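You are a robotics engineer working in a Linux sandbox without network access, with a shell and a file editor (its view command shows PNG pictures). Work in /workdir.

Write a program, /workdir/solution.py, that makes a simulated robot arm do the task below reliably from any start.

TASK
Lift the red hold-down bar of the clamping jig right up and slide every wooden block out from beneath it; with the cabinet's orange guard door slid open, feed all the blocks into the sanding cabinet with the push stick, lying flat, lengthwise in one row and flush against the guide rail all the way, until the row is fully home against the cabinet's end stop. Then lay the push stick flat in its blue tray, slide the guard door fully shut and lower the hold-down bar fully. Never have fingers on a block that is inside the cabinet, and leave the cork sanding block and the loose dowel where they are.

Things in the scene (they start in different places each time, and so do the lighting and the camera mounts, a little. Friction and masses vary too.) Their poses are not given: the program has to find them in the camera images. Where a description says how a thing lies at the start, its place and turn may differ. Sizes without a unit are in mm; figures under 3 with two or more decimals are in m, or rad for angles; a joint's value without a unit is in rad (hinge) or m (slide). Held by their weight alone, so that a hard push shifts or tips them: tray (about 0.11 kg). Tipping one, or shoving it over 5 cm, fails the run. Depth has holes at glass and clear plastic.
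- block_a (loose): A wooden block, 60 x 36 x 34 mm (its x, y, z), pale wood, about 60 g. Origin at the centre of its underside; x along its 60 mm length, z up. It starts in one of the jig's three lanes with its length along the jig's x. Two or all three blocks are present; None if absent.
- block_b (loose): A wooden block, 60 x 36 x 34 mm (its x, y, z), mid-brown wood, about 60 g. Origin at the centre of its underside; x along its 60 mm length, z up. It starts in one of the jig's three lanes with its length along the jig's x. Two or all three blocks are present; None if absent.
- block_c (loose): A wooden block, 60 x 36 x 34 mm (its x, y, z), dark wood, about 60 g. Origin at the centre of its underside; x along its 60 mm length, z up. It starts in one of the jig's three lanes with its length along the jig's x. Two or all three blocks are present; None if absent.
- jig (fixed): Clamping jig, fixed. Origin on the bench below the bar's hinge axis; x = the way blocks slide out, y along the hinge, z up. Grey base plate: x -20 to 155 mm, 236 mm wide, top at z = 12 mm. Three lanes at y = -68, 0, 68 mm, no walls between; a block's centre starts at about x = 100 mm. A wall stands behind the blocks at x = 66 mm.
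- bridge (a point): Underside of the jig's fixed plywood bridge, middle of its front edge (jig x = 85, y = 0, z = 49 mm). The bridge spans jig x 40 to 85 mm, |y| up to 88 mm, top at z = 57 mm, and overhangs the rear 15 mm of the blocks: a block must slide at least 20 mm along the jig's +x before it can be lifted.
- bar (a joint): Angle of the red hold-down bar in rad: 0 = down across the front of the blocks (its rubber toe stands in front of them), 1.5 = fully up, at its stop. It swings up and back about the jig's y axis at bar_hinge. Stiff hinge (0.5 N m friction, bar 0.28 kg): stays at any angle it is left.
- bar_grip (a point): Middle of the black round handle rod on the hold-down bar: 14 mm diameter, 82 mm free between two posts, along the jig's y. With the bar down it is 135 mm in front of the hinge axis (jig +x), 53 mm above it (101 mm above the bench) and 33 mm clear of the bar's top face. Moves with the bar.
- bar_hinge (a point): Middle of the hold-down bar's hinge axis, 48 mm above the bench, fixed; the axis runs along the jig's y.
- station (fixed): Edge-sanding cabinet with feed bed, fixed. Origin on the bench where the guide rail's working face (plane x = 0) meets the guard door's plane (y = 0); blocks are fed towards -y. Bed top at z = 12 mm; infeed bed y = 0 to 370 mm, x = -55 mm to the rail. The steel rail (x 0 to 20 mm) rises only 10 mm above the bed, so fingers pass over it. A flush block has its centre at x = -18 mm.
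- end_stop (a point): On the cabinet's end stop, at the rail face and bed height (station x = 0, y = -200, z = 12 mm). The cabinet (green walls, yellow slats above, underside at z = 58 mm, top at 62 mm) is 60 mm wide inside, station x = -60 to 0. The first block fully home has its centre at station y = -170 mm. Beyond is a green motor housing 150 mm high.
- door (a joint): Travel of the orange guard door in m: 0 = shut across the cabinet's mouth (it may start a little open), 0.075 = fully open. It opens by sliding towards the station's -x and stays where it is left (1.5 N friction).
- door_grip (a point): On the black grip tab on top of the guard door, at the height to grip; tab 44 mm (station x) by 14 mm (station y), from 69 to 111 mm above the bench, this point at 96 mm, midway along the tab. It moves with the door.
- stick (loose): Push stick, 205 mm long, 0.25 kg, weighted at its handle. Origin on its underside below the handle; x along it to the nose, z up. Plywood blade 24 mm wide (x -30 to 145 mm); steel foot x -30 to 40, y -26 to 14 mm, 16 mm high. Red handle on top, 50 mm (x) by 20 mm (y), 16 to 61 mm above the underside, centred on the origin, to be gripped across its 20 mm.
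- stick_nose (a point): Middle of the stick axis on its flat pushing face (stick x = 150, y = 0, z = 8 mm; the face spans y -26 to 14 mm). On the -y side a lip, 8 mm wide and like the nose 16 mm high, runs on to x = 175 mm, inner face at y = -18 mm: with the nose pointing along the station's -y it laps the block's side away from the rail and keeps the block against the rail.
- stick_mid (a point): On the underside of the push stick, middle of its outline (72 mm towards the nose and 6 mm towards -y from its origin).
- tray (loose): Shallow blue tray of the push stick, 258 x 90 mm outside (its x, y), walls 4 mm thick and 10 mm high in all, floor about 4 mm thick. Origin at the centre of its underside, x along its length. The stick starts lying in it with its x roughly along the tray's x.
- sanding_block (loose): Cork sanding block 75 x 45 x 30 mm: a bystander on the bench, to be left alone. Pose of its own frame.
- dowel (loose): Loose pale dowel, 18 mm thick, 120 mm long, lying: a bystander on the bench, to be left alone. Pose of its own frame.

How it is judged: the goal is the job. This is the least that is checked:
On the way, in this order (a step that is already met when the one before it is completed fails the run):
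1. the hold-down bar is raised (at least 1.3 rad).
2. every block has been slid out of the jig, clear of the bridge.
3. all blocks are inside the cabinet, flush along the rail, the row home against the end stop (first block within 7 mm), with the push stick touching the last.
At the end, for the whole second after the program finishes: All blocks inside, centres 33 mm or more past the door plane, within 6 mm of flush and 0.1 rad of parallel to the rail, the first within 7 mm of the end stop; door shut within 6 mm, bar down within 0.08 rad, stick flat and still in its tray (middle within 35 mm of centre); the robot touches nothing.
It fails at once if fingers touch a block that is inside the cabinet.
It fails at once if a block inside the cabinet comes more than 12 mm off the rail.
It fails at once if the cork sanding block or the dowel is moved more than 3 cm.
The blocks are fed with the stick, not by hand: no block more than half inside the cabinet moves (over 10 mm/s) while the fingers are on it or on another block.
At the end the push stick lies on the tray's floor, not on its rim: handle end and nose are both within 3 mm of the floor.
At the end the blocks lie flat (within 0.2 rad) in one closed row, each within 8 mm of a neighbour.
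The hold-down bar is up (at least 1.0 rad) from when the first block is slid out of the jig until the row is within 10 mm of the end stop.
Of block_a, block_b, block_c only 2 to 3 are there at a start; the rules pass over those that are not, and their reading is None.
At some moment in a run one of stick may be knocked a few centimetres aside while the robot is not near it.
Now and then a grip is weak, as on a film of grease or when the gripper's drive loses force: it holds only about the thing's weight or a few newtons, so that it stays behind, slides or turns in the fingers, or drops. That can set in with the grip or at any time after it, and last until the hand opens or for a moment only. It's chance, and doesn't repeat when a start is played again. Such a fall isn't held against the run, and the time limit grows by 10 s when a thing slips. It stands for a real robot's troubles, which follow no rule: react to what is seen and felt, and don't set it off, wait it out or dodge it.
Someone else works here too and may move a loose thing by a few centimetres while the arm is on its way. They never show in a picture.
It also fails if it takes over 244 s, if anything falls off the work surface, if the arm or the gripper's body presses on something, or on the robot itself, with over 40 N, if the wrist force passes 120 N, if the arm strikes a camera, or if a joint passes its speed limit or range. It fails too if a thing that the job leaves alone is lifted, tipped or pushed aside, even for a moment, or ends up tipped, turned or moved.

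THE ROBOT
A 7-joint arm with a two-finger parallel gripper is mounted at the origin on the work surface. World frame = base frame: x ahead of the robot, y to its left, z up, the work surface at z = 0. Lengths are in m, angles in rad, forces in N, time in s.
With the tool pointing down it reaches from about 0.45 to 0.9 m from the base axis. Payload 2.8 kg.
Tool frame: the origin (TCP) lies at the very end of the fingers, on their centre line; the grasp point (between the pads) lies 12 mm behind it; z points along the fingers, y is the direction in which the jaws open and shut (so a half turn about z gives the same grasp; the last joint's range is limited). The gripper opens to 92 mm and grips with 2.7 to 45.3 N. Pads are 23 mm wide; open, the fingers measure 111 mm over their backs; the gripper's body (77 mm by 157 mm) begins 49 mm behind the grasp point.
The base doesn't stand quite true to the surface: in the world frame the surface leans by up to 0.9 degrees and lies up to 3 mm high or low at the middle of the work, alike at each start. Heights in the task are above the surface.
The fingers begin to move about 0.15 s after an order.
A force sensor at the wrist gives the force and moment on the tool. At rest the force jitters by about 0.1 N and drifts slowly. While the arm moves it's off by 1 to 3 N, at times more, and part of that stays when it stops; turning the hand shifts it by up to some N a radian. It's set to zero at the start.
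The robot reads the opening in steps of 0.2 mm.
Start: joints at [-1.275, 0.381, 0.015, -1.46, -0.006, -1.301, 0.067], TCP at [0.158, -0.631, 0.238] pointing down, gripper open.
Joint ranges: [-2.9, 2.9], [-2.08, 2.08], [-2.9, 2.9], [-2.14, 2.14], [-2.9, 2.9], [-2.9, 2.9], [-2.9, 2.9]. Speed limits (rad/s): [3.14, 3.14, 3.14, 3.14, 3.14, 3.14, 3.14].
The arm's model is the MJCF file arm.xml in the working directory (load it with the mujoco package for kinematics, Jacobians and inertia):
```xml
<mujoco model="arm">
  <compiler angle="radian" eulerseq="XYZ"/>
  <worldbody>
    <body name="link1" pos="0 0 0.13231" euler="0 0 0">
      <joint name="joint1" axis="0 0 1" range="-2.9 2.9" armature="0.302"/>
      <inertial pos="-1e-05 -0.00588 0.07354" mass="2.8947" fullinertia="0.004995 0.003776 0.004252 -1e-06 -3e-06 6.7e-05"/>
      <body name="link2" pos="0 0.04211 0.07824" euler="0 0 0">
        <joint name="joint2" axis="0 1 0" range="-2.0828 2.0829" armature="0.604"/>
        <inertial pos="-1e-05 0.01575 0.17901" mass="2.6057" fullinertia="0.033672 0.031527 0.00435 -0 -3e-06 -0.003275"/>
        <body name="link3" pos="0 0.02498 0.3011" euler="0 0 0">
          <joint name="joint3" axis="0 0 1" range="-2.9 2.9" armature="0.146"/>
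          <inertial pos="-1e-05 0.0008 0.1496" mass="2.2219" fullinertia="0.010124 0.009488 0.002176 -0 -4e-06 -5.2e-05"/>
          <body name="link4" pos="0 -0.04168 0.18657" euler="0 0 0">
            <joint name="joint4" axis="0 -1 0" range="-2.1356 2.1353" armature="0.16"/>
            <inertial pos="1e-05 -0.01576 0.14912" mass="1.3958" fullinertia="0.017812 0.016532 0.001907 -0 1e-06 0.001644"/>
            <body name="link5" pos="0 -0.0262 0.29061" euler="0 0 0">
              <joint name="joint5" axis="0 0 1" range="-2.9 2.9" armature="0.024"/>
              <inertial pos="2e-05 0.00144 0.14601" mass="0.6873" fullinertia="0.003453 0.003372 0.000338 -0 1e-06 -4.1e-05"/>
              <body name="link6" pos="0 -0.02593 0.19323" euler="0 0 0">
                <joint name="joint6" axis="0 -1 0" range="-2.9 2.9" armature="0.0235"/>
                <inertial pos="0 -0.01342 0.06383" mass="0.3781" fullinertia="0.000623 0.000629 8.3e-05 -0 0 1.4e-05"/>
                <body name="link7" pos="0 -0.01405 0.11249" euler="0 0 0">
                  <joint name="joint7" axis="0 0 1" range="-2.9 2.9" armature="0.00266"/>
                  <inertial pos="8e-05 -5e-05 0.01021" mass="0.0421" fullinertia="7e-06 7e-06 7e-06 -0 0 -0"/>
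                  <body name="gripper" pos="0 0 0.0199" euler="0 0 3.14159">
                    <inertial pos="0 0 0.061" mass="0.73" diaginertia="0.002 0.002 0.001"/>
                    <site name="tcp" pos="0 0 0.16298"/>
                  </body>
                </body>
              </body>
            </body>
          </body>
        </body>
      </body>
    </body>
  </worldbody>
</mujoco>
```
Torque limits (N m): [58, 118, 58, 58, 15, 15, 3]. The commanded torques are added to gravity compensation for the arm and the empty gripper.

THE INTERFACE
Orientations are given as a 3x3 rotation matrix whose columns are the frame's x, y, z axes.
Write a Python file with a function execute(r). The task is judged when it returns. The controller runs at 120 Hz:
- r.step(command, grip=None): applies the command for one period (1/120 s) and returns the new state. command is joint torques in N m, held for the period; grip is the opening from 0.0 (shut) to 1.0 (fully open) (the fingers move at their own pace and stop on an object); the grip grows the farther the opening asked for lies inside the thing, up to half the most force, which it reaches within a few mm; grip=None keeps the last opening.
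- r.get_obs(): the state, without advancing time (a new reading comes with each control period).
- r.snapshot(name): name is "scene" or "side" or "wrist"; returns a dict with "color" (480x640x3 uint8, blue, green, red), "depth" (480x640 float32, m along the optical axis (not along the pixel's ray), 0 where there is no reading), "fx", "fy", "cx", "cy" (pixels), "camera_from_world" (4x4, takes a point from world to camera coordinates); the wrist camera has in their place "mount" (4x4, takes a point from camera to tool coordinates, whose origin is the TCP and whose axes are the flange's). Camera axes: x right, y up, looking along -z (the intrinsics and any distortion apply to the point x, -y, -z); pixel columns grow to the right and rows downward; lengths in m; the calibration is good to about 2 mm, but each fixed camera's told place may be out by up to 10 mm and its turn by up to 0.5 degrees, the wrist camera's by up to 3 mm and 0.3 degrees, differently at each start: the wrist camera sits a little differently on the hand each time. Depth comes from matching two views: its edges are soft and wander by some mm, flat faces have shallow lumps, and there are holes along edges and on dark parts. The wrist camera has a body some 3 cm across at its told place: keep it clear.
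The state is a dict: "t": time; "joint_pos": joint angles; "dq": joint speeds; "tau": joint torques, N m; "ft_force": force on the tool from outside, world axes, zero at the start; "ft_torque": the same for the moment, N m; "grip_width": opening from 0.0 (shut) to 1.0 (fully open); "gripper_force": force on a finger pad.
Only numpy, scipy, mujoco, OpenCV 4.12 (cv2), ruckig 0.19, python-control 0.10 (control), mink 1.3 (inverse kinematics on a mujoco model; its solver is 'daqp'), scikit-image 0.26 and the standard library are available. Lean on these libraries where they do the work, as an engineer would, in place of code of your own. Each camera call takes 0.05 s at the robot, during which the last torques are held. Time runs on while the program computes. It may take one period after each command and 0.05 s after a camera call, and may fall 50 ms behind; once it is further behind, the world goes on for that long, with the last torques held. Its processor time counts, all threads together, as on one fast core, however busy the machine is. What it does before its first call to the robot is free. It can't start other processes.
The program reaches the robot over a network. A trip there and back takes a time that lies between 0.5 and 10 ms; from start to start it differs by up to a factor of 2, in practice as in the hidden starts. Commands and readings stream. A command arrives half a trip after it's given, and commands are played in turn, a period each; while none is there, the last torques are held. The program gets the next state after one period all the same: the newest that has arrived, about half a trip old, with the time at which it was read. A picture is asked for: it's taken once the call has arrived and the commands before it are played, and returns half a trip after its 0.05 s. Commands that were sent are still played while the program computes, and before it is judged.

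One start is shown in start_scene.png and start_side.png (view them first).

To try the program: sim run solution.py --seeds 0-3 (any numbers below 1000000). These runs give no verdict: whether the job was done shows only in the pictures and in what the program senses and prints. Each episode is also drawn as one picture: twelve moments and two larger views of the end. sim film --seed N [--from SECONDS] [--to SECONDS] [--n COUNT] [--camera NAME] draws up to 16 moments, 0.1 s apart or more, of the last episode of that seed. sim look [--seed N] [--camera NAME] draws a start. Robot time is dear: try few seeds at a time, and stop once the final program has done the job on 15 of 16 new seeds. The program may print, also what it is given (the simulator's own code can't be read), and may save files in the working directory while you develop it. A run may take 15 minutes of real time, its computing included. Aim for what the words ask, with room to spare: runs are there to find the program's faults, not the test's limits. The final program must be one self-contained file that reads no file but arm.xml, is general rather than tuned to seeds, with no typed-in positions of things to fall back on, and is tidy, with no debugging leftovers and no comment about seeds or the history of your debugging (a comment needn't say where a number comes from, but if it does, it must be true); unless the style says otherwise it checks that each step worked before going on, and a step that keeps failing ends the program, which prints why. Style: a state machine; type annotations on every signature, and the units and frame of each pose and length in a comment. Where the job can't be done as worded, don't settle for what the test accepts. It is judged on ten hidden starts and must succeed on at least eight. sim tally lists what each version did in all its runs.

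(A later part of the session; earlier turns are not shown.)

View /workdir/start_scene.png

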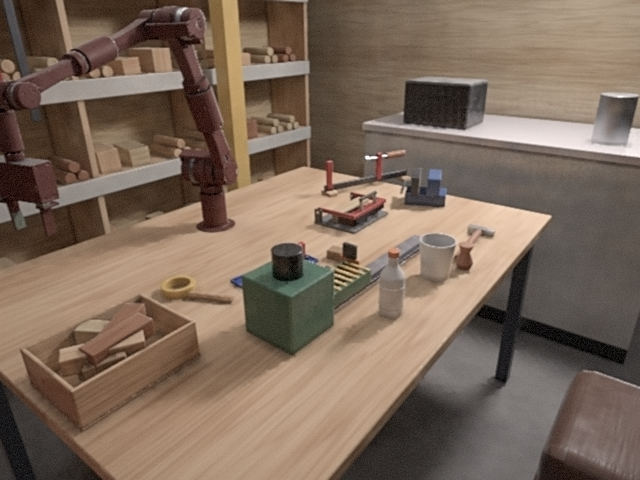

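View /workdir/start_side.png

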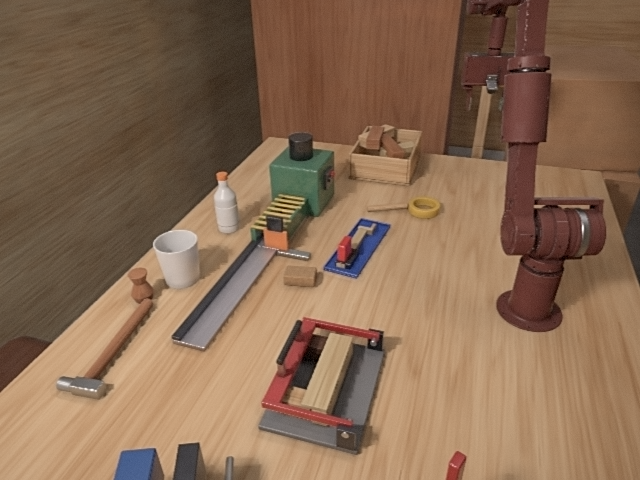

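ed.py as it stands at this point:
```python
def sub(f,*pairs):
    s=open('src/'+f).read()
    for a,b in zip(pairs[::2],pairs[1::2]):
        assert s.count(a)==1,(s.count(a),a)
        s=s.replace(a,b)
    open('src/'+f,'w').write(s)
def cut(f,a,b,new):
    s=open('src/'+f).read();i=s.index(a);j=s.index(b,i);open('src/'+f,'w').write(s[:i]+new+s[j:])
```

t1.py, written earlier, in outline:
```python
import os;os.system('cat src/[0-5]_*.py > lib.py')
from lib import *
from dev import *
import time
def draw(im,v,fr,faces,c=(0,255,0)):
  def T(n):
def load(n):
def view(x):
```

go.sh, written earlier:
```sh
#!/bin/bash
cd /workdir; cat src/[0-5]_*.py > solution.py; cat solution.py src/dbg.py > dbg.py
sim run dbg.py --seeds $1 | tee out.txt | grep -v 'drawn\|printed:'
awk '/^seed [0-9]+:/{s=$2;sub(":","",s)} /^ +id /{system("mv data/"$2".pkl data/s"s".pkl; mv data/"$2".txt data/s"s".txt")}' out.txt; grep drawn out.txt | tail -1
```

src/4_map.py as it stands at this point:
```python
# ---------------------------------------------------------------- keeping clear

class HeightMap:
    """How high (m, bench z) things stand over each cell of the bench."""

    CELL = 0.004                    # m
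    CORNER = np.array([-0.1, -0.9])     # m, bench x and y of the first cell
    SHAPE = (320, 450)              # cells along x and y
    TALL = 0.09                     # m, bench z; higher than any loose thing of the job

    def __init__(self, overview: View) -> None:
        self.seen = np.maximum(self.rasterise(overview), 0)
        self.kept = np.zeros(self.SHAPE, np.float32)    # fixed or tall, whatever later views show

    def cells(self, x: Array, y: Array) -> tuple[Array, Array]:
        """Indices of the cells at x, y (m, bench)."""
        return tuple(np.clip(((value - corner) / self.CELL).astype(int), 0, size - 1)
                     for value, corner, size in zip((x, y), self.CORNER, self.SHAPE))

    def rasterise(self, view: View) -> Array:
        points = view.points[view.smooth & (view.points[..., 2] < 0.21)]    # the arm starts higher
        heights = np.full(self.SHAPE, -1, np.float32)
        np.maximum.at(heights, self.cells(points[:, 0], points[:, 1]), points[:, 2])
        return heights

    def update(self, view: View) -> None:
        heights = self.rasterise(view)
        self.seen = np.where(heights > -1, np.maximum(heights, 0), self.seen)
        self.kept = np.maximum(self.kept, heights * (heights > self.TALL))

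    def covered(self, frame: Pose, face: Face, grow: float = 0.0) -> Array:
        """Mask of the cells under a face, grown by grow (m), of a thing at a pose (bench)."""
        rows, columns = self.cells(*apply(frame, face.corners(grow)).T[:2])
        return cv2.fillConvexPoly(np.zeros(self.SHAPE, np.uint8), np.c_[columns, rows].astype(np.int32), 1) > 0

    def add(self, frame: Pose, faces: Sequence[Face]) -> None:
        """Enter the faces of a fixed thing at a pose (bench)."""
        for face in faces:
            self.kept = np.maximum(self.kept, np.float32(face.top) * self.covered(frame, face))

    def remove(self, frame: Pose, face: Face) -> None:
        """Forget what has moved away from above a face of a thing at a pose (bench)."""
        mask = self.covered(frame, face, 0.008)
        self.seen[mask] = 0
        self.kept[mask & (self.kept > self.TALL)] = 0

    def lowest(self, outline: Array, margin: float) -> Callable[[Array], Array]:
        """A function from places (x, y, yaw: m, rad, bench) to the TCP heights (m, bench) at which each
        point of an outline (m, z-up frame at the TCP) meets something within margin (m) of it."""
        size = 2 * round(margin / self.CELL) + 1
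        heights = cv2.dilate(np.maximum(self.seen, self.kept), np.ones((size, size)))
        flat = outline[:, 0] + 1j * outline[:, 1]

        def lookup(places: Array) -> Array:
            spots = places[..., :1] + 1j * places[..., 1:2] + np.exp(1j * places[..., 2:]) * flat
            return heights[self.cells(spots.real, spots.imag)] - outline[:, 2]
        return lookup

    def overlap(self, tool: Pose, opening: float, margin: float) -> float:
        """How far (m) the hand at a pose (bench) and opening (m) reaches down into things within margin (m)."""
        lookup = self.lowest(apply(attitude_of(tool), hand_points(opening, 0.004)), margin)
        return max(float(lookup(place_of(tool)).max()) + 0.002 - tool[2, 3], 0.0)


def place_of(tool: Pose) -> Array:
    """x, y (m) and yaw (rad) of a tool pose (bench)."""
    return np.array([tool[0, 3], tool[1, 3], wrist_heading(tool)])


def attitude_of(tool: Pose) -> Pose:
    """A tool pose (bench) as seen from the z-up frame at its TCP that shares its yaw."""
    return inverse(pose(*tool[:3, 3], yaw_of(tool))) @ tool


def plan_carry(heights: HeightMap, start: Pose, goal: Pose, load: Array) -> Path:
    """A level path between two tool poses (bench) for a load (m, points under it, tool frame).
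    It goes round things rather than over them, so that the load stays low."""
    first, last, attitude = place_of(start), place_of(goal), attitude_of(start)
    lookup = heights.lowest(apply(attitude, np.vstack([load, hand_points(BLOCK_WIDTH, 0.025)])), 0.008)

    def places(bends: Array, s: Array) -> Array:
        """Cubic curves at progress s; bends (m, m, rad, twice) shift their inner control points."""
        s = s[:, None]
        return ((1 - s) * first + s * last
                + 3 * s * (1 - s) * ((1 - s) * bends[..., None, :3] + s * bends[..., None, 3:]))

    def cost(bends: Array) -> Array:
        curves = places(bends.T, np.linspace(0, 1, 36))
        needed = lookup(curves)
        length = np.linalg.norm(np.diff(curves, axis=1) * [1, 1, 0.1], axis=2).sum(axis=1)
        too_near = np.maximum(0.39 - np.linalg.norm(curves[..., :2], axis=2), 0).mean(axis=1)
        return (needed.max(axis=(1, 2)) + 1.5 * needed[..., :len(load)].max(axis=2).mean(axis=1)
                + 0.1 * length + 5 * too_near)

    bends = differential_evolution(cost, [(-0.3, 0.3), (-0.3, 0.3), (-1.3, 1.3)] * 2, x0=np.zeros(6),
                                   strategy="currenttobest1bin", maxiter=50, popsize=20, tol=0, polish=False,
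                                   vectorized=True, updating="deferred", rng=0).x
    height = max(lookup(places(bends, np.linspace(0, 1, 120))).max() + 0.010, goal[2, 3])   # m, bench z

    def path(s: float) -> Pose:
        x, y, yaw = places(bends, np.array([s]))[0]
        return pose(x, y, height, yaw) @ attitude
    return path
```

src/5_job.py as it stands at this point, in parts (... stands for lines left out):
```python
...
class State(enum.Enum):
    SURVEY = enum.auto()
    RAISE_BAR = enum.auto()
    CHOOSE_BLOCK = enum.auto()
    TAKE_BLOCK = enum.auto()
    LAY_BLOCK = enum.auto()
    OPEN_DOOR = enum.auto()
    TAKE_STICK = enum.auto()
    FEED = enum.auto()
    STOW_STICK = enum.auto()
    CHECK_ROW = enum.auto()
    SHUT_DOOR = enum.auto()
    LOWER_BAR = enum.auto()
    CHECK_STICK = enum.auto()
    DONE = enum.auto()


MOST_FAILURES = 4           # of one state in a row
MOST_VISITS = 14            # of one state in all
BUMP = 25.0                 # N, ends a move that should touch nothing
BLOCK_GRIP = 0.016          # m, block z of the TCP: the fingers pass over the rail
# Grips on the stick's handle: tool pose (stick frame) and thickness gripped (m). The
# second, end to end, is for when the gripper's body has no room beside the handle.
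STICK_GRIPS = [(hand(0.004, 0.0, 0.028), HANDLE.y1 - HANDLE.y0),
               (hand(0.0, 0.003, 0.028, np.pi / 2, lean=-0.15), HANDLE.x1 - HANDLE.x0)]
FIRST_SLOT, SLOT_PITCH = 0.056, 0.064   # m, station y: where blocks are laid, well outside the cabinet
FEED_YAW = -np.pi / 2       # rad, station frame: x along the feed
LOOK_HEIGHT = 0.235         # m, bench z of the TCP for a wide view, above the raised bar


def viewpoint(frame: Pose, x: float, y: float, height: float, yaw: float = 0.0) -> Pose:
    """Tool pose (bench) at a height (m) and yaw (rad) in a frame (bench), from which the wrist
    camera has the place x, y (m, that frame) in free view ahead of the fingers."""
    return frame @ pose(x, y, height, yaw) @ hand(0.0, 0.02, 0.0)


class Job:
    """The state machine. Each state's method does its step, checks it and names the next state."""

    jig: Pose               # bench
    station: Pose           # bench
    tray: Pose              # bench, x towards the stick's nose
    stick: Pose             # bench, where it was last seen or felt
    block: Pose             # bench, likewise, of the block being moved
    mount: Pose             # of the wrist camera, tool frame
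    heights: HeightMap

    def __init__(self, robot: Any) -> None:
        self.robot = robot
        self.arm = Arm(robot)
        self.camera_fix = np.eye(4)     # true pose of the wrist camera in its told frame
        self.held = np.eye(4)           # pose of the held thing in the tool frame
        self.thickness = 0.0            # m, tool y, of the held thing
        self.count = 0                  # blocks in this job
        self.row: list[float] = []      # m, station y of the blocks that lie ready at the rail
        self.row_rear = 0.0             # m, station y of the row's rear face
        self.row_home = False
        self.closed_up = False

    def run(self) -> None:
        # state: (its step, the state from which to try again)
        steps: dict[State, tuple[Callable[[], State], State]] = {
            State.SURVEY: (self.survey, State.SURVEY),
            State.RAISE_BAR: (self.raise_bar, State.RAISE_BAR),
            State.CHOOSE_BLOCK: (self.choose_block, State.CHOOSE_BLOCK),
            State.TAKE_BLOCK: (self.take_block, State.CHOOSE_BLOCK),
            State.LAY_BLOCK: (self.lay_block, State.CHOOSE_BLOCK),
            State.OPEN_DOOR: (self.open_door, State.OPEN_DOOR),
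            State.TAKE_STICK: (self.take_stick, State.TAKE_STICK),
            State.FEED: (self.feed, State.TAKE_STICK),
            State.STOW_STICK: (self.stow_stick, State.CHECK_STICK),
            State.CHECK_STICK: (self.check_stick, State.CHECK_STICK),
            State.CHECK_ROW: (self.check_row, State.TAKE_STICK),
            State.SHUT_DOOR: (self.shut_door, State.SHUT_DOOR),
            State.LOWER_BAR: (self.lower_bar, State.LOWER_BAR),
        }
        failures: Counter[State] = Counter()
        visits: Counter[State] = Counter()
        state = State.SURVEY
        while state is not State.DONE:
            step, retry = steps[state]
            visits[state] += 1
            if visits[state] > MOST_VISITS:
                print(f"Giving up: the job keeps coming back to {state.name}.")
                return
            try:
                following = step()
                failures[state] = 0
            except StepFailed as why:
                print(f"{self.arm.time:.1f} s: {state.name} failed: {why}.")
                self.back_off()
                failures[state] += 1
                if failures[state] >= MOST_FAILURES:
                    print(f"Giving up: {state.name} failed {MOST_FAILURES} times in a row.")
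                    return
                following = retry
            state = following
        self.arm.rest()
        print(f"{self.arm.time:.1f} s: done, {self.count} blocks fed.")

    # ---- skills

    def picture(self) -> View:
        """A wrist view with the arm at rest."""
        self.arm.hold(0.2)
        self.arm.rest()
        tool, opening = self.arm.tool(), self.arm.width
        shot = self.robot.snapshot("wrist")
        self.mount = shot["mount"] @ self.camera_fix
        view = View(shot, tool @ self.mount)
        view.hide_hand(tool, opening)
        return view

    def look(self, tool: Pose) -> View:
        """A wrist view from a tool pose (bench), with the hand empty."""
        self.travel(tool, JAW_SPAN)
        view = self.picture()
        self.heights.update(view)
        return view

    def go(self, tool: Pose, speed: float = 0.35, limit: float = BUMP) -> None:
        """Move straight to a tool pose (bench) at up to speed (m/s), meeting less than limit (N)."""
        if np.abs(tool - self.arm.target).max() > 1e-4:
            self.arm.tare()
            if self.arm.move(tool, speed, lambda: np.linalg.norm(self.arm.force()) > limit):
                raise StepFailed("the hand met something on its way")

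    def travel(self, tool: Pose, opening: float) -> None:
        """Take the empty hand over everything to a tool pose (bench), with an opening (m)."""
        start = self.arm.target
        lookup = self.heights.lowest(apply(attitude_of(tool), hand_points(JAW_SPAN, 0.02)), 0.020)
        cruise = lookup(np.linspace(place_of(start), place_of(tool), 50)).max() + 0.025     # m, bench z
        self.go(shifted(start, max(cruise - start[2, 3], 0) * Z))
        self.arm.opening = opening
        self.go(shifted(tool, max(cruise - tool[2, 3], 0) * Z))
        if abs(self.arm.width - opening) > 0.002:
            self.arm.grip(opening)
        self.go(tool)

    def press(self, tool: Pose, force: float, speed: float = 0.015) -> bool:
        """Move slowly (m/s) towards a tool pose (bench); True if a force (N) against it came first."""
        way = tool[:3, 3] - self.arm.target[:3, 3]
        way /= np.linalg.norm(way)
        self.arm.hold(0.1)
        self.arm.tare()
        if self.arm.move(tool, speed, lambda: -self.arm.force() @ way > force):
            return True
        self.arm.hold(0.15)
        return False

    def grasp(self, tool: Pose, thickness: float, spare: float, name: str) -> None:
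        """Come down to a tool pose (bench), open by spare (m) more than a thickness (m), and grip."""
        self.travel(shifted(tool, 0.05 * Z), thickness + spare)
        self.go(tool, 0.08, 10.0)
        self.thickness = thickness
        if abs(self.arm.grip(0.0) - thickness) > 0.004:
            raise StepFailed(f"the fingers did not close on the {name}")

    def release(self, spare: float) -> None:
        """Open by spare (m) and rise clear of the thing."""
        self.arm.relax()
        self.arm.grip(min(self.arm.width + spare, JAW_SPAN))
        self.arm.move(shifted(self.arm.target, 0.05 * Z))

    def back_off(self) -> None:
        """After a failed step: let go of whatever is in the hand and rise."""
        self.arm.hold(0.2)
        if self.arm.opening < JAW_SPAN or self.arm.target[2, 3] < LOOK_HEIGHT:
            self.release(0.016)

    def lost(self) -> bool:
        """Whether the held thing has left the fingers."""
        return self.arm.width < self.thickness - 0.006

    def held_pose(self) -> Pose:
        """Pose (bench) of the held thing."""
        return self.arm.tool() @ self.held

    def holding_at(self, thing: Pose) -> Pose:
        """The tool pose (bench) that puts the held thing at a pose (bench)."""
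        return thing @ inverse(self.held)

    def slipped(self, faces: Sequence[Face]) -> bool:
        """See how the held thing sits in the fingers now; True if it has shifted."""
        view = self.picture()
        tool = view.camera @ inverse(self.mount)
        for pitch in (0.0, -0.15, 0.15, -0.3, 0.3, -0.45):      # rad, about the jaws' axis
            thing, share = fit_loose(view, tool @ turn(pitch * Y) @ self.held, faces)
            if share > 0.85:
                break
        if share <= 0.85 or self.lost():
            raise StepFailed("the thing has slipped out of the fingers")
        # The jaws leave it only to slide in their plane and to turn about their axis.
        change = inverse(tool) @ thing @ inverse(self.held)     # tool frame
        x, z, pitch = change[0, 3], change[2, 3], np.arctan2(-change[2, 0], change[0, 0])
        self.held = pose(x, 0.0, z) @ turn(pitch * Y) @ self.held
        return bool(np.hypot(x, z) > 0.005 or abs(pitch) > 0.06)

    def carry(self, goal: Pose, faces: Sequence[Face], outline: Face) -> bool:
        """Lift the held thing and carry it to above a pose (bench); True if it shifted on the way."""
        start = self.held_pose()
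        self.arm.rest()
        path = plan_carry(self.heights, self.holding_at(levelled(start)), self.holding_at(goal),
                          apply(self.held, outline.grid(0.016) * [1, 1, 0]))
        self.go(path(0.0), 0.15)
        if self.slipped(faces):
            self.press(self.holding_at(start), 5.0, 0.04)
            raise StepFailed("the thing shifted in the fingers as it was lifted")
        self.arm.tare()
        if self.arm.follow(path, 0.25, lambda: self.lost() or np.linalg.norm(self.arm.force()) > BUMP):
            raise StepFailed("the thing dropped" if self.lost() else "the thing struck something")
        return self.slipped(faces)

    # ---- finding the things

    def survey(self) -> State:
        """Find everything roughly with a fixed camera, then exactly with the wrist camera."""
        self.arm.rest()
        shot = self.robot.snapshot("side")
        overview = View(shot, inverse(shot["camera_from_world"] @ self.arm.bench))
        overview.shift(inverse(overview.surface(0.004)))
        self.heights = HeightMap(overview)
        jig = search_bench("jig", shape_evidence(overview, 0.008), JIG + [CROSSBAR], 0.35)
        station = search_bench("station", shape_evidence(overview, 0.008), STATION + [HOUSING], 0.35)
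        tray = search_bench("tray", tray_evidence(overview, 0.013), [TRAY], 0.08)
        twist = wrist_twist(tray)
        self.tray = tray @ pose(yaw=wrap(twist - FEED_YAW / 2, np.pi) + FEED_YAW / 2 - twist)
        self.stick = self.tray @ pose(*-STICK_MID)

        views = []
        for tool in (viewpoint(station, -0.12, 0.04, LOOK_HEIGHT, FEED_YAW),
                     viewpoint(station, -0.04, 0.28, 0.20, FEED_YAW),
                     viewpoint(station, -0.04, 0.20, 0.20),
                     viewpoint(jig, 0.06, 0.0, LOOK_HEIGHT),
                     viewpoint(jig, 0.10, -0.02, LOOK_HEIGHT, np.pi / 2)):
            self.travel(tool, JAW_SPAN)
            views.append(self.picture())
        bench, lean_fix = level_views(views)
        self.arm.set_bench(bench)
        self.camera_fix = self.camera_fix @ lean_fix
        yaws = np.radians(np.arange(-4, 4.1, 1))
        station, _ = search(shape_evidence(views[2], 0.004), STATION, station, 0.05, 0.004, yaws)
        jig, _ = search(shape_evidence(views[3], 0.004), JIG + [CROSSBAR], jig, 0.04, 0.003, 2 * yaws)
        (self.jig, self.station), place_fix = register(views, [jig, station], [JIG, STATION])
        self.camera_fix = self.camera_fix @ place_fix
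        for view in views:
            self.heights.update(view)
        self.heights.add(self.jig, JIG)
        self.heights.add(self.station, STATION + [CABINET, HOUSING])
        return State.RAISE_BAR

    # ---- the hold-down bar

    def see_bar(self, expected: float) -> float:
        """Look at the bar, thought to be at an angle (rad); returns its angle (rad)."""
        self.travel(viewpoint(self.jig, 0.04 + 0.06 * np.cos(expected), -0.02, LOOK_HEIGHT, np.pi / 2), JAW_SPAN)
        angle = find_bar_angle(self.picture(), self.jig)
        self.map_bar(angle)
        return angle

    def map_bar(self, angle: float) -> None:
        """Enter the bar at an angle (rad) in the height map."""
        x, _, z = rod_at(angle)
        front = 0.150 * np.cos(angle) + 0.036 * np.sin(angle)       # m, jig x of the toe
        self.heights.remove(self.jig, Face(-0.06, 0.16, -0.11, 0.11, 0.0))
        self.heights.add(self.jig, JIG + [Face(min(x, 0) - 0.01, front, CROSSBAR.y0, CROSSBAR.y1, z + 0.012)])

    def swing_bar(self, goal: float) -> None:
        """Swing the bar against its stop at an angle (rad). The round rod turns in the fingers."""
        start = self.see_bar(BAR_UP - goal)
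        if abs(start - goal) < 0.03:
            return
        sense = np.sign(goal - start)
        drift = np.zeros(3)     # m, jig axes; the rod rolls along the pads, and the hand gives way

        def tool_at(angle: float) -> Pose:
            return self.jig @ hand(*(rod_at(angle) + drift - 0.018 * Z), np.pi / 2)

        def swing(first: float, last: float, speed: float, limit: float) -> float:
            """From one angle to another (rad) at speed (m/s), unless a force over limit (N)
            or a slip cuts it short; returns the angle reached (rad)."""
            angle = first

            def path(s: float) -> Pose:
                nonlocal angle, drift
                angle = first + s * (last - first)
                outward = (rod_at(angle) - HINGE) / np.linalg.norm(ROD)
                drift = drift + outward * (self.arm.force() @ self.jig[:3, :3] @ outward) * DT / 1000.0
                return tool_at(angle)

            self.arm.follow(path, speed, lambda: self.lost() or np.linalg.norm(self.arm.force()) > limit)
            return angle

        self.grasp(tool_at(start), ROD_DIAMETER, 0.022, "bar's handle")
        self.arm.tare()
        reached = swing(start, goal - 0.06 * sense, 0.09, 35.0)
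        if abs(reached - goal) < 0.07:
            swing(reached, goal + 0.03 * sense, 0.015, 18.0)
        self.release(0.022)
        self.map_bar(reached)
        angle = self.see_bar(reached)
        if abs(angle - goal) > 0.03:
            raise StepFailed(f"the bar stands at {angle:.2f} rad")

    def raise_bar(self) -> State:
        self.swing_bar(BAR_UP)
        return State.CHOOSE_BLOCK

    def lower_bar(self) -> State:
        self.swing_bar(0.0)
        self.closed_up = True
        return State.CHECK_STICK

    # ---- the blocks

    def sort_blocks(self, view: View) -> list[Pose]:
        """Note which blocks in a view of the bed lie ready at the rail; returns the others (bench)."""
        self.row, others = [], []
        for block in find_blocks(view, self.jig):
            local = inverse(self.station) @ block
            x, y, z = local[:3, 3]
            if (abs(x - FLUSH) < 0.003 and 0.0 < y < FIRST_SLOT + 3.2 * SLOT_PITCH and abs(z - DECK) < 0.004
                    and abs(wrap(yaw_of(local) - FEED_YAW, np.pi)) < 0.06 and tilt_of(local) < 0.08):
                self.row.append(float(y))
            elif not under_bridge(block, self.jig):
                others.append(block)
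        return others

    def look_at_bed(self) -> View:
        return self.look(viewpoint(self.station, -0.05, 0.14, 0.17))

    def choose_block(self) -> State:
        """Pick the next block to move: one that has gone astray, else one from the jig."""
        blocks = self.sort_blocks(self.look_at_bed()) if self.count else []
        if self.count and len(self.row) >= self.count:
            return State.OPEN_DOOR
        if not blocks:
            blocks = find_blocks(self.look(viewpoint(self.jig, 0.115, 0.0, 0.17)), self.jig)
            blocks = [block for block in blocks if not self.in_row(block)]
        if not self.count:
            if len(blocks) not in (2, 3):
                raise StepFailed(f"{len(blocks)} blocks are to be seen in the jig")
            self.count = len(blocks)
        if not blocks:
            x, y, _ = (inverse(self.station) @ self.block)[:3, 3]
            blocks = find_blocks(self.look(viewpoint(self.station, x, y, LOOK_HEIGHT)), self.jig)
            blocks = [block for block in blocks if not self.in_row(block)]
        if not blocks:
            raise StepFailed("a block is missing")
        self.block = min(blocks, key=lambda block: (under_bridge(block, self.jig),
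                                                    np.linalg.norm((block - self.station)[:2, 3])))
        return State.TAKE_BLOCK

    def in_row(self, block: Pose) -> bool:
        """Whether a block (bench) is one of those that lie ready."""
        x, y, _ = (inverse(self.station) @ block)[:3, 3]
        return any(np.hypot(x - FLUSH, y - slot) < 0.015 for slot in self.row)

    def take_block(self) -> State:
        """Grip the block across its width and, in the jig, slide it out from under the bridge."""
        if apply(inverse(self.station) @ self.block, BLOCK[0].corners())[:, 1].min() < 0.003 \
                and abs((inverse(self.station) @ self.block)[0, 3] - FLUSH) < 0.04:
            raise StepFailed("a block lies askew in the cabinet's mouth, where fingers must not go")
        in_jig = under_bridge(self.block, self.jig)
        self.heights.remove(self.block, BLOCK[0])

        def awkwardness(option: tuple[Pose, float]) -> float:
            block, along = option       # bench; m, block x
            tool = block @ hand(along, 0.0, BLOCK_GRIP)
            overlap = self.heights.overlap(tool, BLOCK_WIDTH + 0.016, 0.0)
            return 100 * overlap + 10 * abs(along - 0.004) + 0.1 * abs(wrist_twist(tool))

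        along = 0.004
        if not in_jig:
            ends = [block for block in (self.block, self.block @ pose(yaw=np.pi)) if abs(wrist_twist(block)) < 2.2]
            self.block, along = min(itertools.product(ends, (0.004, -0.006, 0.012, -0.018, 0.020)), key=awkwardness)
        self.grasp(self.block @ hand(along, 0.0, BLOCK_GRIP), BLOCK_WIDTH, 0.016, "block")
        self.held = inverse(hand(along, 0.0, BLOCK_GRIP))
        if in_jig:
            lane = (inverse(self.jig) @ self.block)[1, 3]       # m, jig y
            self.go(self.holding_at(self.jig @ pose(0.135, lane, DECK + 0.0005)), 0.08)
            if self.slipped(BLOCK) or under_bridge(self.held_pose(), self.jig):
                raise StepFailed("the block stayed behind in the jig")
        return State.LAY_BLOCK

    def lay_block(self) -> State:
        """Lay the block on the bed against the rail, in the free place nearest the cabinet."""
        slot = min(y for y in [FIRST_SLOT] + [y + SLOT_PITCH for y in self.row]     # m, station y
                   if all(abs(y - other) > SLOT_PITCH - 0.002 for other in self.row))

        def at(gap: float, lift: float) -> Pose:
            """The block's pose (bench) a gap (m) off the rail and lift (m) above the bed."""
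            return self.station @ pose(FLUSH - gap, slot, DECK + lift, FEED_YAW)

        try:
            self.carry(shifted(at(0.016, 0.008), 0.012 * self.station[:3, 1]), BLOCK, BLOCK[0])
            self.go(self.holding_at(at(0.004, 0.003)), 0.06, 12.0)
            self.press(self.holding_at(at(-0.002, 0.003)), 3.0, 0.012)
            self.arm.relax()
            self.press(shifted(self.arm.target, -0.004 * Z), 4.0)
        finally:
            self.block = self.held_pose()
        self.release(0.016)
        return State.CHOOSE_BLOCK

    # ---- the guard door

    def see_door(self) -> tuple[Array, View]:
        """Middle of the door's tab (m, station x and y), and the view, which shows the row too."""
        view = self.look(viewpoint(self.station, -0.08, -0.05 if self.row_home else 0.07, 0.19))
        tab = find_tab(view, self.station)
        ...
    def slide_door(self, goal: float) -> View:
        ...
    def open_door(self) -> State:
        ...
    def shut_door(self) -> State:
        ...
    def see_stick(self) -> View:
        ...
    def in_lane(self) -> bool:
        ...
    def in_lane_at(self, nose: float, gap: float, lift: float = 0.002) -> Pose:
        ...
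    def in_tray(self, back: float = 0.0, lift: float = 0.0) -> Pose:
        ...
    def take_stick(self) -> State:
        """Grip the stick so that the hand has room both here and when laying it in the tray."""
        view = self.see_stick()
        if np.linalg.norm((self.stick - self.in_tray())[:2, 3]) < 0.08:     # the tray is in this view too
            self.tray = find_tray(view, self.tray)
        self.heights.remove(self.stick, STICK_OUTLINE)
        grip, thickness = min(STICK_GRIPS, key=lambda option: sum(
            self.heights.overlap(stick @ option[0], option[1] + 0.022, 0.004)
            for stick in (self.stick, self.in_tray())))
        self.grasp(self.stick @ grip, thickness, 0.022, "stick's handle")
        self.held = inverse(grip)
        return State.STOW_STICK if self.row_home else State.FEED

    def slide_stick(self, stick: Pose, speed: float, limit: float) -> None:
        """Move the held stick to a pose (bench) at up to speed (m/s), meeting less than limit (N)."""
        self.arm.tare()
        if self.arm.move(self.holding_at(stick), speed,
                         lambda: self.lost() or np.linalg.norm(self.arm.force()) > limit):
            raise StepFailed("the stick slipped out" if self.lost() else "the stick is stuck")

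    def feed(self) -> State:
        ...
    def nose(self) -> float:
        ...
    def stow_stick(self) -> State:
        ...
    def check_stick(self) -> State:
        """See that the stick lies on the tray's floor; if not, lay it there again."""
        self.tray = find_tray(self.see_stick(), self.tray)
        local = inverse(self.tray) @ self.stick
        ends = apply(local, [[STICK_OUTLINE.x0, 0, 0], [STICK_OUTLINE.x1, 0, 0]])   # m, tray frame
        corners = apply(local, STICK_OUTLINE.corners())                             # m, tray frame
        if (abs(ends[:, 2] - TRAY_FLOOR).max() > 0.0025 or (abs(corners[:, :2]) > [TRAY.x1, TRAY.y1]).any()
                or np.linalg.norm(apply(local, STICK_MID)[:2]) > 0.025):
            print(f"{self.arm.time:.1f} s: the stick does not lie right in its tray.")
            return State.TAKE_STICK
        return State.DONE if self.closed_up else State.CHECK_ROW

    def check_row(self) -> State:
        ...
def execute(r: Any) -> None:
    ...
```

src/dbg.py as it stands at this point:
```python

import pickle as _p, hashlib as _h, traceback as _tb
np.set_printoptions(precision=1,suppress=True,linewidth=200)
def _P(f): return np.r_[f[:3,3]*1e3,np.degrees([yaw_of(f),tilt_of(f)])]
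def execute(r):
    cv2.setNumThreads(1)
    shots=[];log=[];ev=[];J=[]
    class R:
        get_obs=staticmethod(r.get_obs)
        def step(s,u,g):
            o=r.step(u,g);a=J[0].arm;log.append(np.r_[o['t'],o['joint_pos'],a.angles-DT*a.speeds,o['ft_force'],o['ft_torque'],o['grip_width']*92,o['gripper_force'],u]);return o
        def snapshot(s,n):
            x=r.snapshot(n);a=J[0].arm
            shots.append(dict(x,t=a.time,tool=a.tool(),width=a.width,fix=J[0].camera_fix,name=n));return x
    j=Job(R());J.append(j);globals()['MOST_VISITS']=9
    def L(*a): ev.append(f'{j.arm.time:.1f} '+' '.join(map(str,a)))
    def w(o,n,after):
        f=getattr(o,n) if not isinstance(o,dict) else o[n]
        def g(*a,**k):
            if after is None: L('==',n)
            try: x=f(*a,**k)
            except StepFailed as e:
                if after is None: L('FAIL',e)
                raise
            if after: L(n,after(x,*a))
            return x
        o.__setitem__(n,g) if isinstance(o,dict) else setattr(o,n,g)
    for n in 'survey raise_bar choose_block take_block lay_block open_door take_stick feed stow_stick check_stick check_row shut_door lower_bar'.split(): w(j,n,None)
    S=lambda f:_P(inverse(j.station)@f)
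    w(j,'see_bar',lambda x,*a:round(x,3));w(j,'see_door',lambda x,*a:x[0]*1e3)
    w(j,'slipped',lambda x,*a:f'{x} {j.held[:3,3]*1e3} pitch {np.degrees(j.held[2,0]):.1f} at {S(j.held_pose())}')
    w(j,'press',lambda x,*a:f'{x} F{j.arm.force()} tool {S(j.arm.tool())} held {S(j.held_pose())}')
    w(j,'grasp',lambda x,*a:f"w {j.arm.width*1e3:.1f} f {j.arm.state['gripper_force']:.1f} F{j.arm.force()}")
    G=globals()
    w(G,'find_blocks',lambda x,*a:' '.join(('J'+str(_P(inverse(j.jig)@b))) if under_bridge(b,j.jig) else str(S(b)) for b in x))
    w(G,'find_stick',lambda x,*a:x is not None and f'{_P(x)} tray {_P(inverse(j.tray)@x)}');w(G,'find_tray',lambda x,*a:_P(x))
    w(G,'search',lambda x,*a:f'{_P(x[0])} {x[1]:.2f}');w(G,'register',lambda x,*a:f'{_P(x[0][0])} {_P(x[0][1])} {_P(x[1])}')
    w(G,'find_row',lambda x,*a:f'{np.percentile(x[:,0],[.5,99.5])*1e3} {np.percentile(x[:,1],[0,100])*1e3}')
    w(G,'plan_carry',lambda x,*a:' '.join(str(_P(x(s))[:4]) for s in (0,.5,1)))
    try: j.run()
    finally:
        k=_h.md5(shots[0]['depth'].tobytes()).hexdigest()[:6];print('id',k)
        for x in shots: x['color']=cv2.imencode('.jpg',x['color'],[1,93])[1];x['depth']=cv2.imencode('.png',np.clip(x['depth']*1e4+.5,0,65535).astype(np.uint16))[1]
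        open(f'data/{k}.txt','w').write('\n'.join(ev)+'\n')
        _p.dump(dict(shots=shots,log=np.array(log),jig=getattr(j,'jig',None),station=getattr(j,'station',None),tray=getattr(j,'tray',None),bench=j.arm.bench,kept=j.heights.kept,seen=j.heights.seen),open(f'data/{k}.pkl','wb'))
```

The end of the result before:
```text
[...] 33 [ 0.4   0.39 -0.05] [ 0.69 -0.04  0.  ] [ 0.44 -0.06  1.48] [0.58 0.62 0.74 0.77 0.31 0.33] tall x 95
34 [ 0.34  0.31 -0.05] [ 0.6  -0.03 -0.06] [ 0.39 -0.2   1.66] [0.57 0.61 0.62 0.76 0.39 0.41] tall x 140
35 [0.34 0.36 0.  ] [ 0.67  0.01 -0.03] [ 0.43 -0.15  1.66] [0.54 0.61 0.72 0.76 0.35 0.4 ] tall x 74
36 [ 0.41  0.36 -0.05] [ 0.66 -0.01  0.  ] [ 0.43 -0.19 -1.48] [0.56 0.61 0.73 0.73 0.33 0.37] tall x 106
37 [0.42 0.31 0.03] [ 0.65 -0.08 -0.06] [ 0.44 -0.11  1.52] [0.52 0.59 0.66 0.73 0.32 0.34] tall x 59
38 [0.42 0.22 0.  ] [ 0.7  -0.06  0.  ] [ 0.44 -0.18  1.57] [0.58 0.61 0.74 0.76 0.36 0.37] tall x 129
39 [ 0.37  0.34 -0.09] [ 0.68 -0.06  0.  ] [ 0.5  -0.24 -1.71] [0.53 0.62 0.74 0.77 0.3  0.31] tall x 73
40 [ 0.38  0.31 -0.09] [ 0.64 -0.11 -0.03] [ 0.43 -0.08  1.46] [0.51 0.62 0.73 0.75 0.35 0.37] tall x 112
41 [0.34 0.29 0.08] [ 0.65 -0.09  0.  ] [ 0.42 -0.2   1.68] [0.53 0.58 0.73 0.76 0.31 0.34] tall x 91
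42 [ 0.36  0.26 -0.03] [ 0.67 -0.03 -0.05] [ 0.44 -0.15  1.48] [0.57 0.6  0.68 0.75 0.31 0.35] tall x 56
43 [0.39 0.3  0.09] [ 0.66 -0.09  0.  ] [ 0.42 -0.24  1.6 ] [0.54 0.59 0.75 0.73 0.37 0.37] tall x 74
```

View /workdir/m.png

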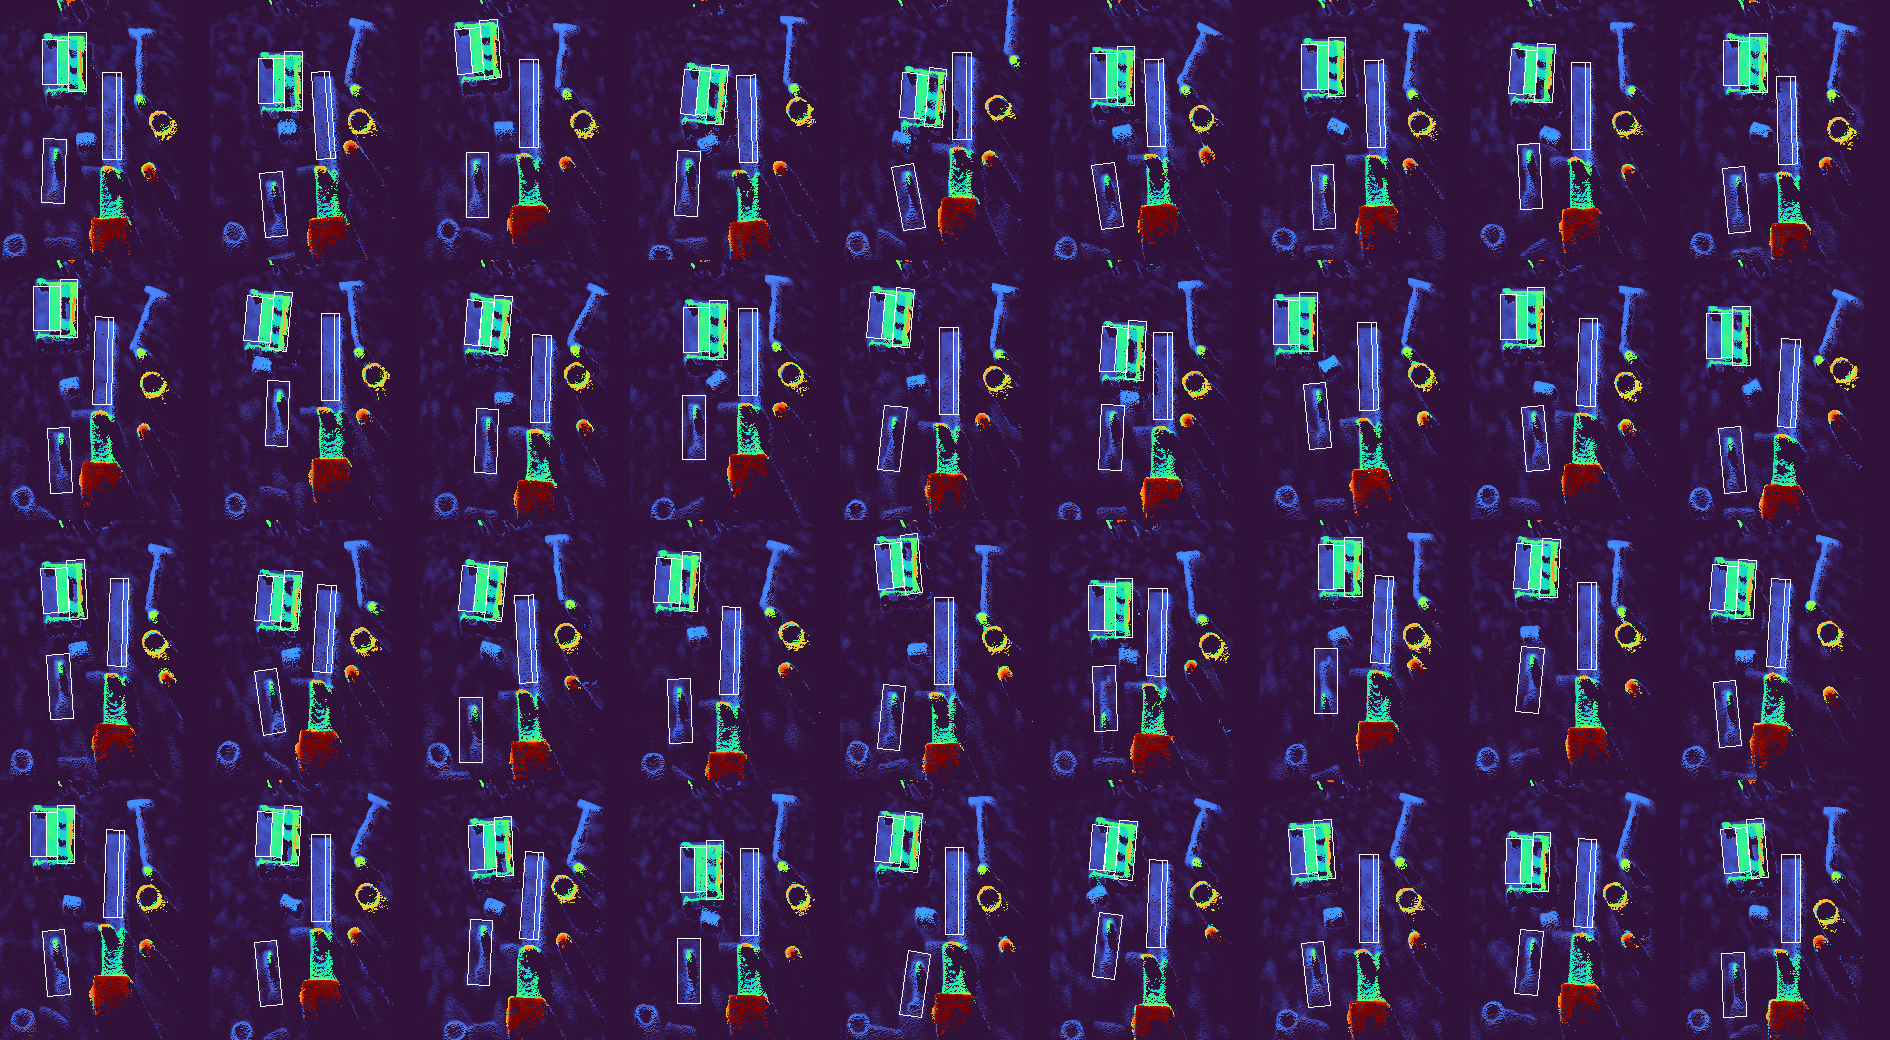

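```bash
cd /workdir; rm data/v*.pkl; python - <<'E'
from ed import *
cut('4_map.py',"    def overlap(","        return max(",'''    def overlap(self, tool: Pose, points: Array, margin: float) -> float:
        """How far (m) points (m, tool frame) at a tool pose (bench) reach down into things within margin (m)."""
        lookup = self.lowest(apply(attitude_of(tool), points), margin)
''')
sub('5_job.py',"overlap(tool, BLOCK_WIDTH + 0.016, 0.0)","overlap(tool, hand_points(BLOCK_WIDTH + 0.016, 0.004), 0.0)",
'''The
# second, end to end, is for''','''The
# later ones, end to end, are for''',"HANDLE.x1 - HANDLE.x0)]","HANDLE.x1 - HANDLE.x0),\n               (hand(0.0, -0.003, 0.028, -np.pi / 2, lean=-0.15), HANDLE.x1 - HANDLE.x0)]\nMOST_TWIST = 2.7            # rad, of the wrist",
'''        twist = wrist_twist(tray)
        self.tray = tray @ pose(yaw=wrap(twist - FEED_YAW / 2, np.pi) + FEED_YAW / 2 - twist)
        self.stick = self.tray @ pose(*-STICK_MID)
''','''        self.tray = tray @ pose(yaw=np.pi * (tray[:3, 0] @ station[:3, 1] > 0))
        x, y, z = apply(inverse(self.tray), overview.points.reshape(-1, 3)).T
        handle = x[np.argmax(np.where((abs(x) < TRAY.x1) & (abs(y) < TRAY.y1), z, 0))]      # m, tray x
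        self.stick = self.tray @ pose(yaw=np.pi * (handle > 0)) @ pose(*-STICK_MID)
''',"x towards the stick's nose","x taken roughly along the feed",
"    def lost(",'''    def cramped(self, tool: Pose) -> float:
        """How far (m) the gripper's body at a tool pose (bench) would reach down into things."""
        points = hand_points(0.0, 0.004)
        return self.heights.overlap(tool, points[points[:, 2] < 0], 0.004)

    def lost(''',
'''        """Lay the block on the bed against the rail, in the free place nearest the cabinet."""''',
'''        """Lay the block on the bed against the rail, in the free place nearest the cabinet. Where
        something tall stands close beyond the rail, lay it short of the rail and nudge it there."""''',
"        return State.DONE if self.closed_up","        if not self.row_home:\n            return State.TAKE_STICK\n        return State.DONE if self.closed_up")
cut('5_job.py',"        try:\n            self.carry(shifted(at(","    # ---- the guard door",'''        short = min((0.0, 0.010, 0.018, 0.024),     # m, station -x
                    key=lambda gap: self.cramped(self.holding_at(at(gap - 0.002, 0.0))))
        try:
            self.carry(at(short + 0.016, 0.008) @ pose(x=-0.012), BLOCK, BLOCK[0])
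            self.go(self.holding_at(at(max(short, 0.004), 0.003)), 0.06, 12.0)
            if not short:
                self.press(self.holding_at(at(-0.002, 0.003)), 3.0, 0.012)
                self.arm.relax()
            self.press(shifted(self.arm.target, -0.004 * Z), 4.0)
        finally:
            self.block = self.held_pose()
        self.release(0.016)
        if short:
            self.nudge_block(slot, short)
        return State.CHOOSE_BLOCK

    def nudge_block(self, slot: float, gap: float) -> None:
        """With shut fingertips, push the block at a station y (m) across a gap (m) to the rail."""
        def beside(off: float, lift: float) -> Pose:
            """Tool pose (bench), leant from the rail, at a block that is off (m) it; lift (m) above the bed."""
            middle = self.station @ pose(-BLOCK_WIDTH - 0.007 - off, slot, DECK + lift)
            return middle @ turn(-0.12 * Y) @ hand(0.0, 0.0, 0.0, FEED_YAW)

        self.arm.opening = 0.0
        self.go(beside(gap + 0.008, 0.050))
        self.go(beside(gap + 0.008, 0.008), 0.08, 10.0)
        self.press(beside(-0.004, 0.008), 3.5, 0.02)
        self.arm.relax()
        self.go(beside(0.008, 0.012))
        self.go(beside(0.008, 0.065))

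''')
cut('5_job.py',"        grip, thickness = min(STICK_GRIPS","    def slide_stick",'''        places = [self.stick, self.in_tray()]
        lane = [] if self.row_home else [self.in_lane_at(nose, -0.002) for nose in np.linspace(
            END_STOP + self.count * BLOCK_LENGTH, self.row_rear + 0.04, 8)]

        def within_twist(grip: Pose, sticks: Sequence[Pose]) -> bool:
            return all(abs(wrist_twist(stick @ grip)) < MOST_TWIST for stick in sticks)

        def awkwardness(option: tuple[Pose, float]) -> tuple[bool, float]:
            grip = option[0]
            return not within_twist(grip, places), max(self.cramped(stick @ grip) for stick in places + lane)

        grip, thickness = min(STICK_GRIPS, key=awkwardness)
        self.grasp(self.stick @ grip, thickness, 0.022, "stick's handle")
        self.held = inverse(grip)
        # If the wrist cannot turn far enough to feed, the stick is turned round in the tray first.
        return State.FEED if lane and within_twist(grip, lane) else State.STOW_STICK

''')
sub('dbg.py',"lower_bar'.split()","lower_bar nudge_block'.split()")
E
cat > t5.py <<'E'
from t1 import *
np.set_printoptions(precision=4)
for n in (1,2,5,6,7):
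  d=load(n)
  for x in d['shots'][1:]:
    if x['width']>.09:
        v=view(x);t=time.process_time();k=find_stick(v)
        if k is not None: print(n,x['t'],P(k),len(trace_edges(v,k,STICK[1:],.003)[2]),round(time.process_time()-t,2), P(find_tray(v,d['tray']))-P(d['tray']) if x['tool'][2,2]>-.99 else '')
E
OMP_NUM_THREADS=1 python t5.py; time ./go.sh 8,9,11,12,22,31,32,42
```

```text
1 2.9833 [ 0.421  -0.089   0.005  -1.5509  0.    ] 105 0.5 
1 60.4333 [ 0.3851 -0.1322  0.0042 -1.4622  0.    ] 159 0.26 [ 0.0022 -0.0018  0.      0.      0.    ]
1 88.0167 [ 0.4041 -0.1144  0.0042 -1.4679  0.    ] 164 0.2 [ 0.0011 -0.0009  0.     -0.0087  0.    ]
1 111.0583 [ 0.4043 -0.1142  0.0042 -1.4689  0.    ] 164 0.16 [ 0.0011 -0.0009  0.     -0.0087  0.    ]
2 77.45 [ 0.518  -0.2318  0.0036 -1.7087  0.    ] 164 0.34 [ 0.      0.      0.     -0.0087  0.    ]
2 109.7167 [ 0.4989 -0.2083  0.0037 -1.6783  0.    ] 164 0.3 [-0.0001 -0.001   0.     -0.0087  0.    ]
2 111.8083 [ 0.4998 -0.2069  0.0037 -1.6837  0.    ] 96 0.67 
2 112.0667 [ 0.5004 -0.207   0.0037 -1.6881  0.    ] 97 0.3 
2 118.9 [ 0.4997 -0.2072  0.0037 -1.6876  0.    ] 97 0.3 
2 133.4167 [ 0.4989 -0.2078  0.0036 -1.6796  0.    ] 164 0.27 [ 0.      0.      0.     -0.0087  0.    ]
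5 3.2083 [ 0.4439 -0.0519  0.0036 -1.6351  0.    ] 47 0.29 
5 62.9917 [ 0.494  -0.066   0.004  -1.7709  0.    ] 164 0.17 [0. 0. 0. 0. 0.]
5 90.325 [ 0.4756 -0.0495  0.004  -1.7779  0.    ] 164 0.18 [ 0.001  -0.0002  0.     -0.0087  0.    ]
5 92.4917 [ 0.4764 -0.0491  0.0037 -1.7902  0.    ] 51 0.41 
5 92.75 [ 0.4763 -0.0496  0.0039 -1.7842  0.    ] 50 0.19 
5 99.5667 [ 0.4764 -0.0495  0.0038 -1.7904  0.    ] 51 0.67 
5 114.2667 [ 0.4755 -0.0496  0.0039 -1.7746  0.    ] 164 0.3 [ 0.001  -0.0002  0.     -0.0087  0.    ]
6 63.25 [ 0.4154 -0.0563  0.0038 -1.4548  0.    ] 164 0.17 [ 0.0001 -0.001   0.      0.      0.    ]
6 90.9167 [ 0.4136 -0.0804  0.0039 -1.485   0.    ] 164 0.18 [0. 0. 0. 0. 0.]
6 114.625 [ 0.4135 -0.0802  0.0038 -1.4873  0.    ] 164 0.17 [0. 0. 0. 0. 0.]
7 3.1667 [ 0.4579  0.0329  0.005  -1.6836  0.    ] 135 0.19 
7 64.4833 [ 0.4011  0.0453  0.0042 -1.5117  0.    ] 161 0.15 [ 0.0001 -0.001   0.      0.      0.    ]
7 93.9 [ 0.4224  0.0494  0.0043 -1.5199  0.    ] 164 0.16 [ 0.      0.      0.     -0.0087  0.    ]
7 117.3167 [ 0.4226  0.0495  0.0042 -1.5157  0.    ] 164 0.19 [ 0.      0.      0.     -0.0087  0.    ]
seed 8: ran (130.26 s, 2.51 s of it while the program computed)
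  peaks (forces smoothed over 0.04 s; joint_speed as a share of its limit): {'wrist_N': 14.77, 'joint_speed': 0.59}; upsets: ['stick knocked at 23.8 s']
    128.8 s: done, 3 blocks fed.
    id 6aee6a
seed 9: ran (123.68 s, 2.13 s of it while the program computed)
  peaks (forces smoothed over 0.04 s; joint_speed as a share of its limit): {'wrist_N': 17.67, 'joint_speed': 0.7}; upsets: ['stick knocked at 40.0 s']
    122.2 s: done, 2 blocks fed.
    id 466aee
seed 11: ran (132.38 s, 2.56 s of it while the program computed)
  peaks (forces smoothed over 0.04 s; joint_speed as a share of its limit): {'wrist_N': 17.01, 'joint_speed': 0.6}; upsets: ['stick knocked at 26.2 s']
    41.5 s: TAKE_BLOCK failed: the thing has slipped out of the fingers.
    50.6 s: LAY_BLOCK failed: the thing shifted in the fingers as it was lifted.
    130.9 s: done, 2 blocks fed.
    id 832761
seed 12: ran (114.78 s, 2.17 s of it while the program computed)
  peaks (forces smoothed over 0.04 s; joint_speed as a share of its limit): {'wrist_N': 18.08, 'joint_speed': 0.66}; upsets: ['stick knocked at 9.8 s']
    113.3 s: done, 2 blocks fed.
    id e28a41
seed 22: ran (123.07 s, 2.24 s of it while the program computed)
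  peaks (forces smoothed over 0.04 s; joint_speed as a share of its limit): {'wrist_N': 17.64, 'joint_speed': 0.57}
    121.6 s: done, 2 blocks fed.
    id 3f4983
seed 31: ran (129.25 s, 2.56 s of it while the program computed)
  peaks (forces smoothed over 0.04 s; joint_speed as a share of its limit): {'wrist_N': 17.64, 'joint_speed': 0.66}; upsets: ['stick knocked at 32.8 s']
    127.7 s: done, 3 blocks fed.
    id 9110ba
seed 32: ran (122.51 s, 2.17 s of it while the program computed)
  peaks (forces smoothed over 0.04 s; joint_speed as a share of its limit): {'wrist_N': 17.62, 'joint_speed': 0.64}; upsets: ['stick knocked at 21.8 s']
    121.0 s: done, 2 blocks fed.
    id ae6725
seed 42: ran (129.87 s, 2.64 s of it while the program computed)
  peaks (forces smoothed over 0.04 s; joint_speed as a share of its limit): {'wrist_N': 17.12, 'joint_speed': 0.87}; upsets: ['stick knocked at 16.0 s']
    73.5 s: FEED failed: the thing shifted in the fingers as it was lifted.
    128.3 s: done, 2 blocks fed.
    id 72fe9b
8 run
seed 42 drawn, picture: /workdir/pics/film_58_42.png

real	10m14.470s
user	0m0.138s
sys	0m0.078s
```

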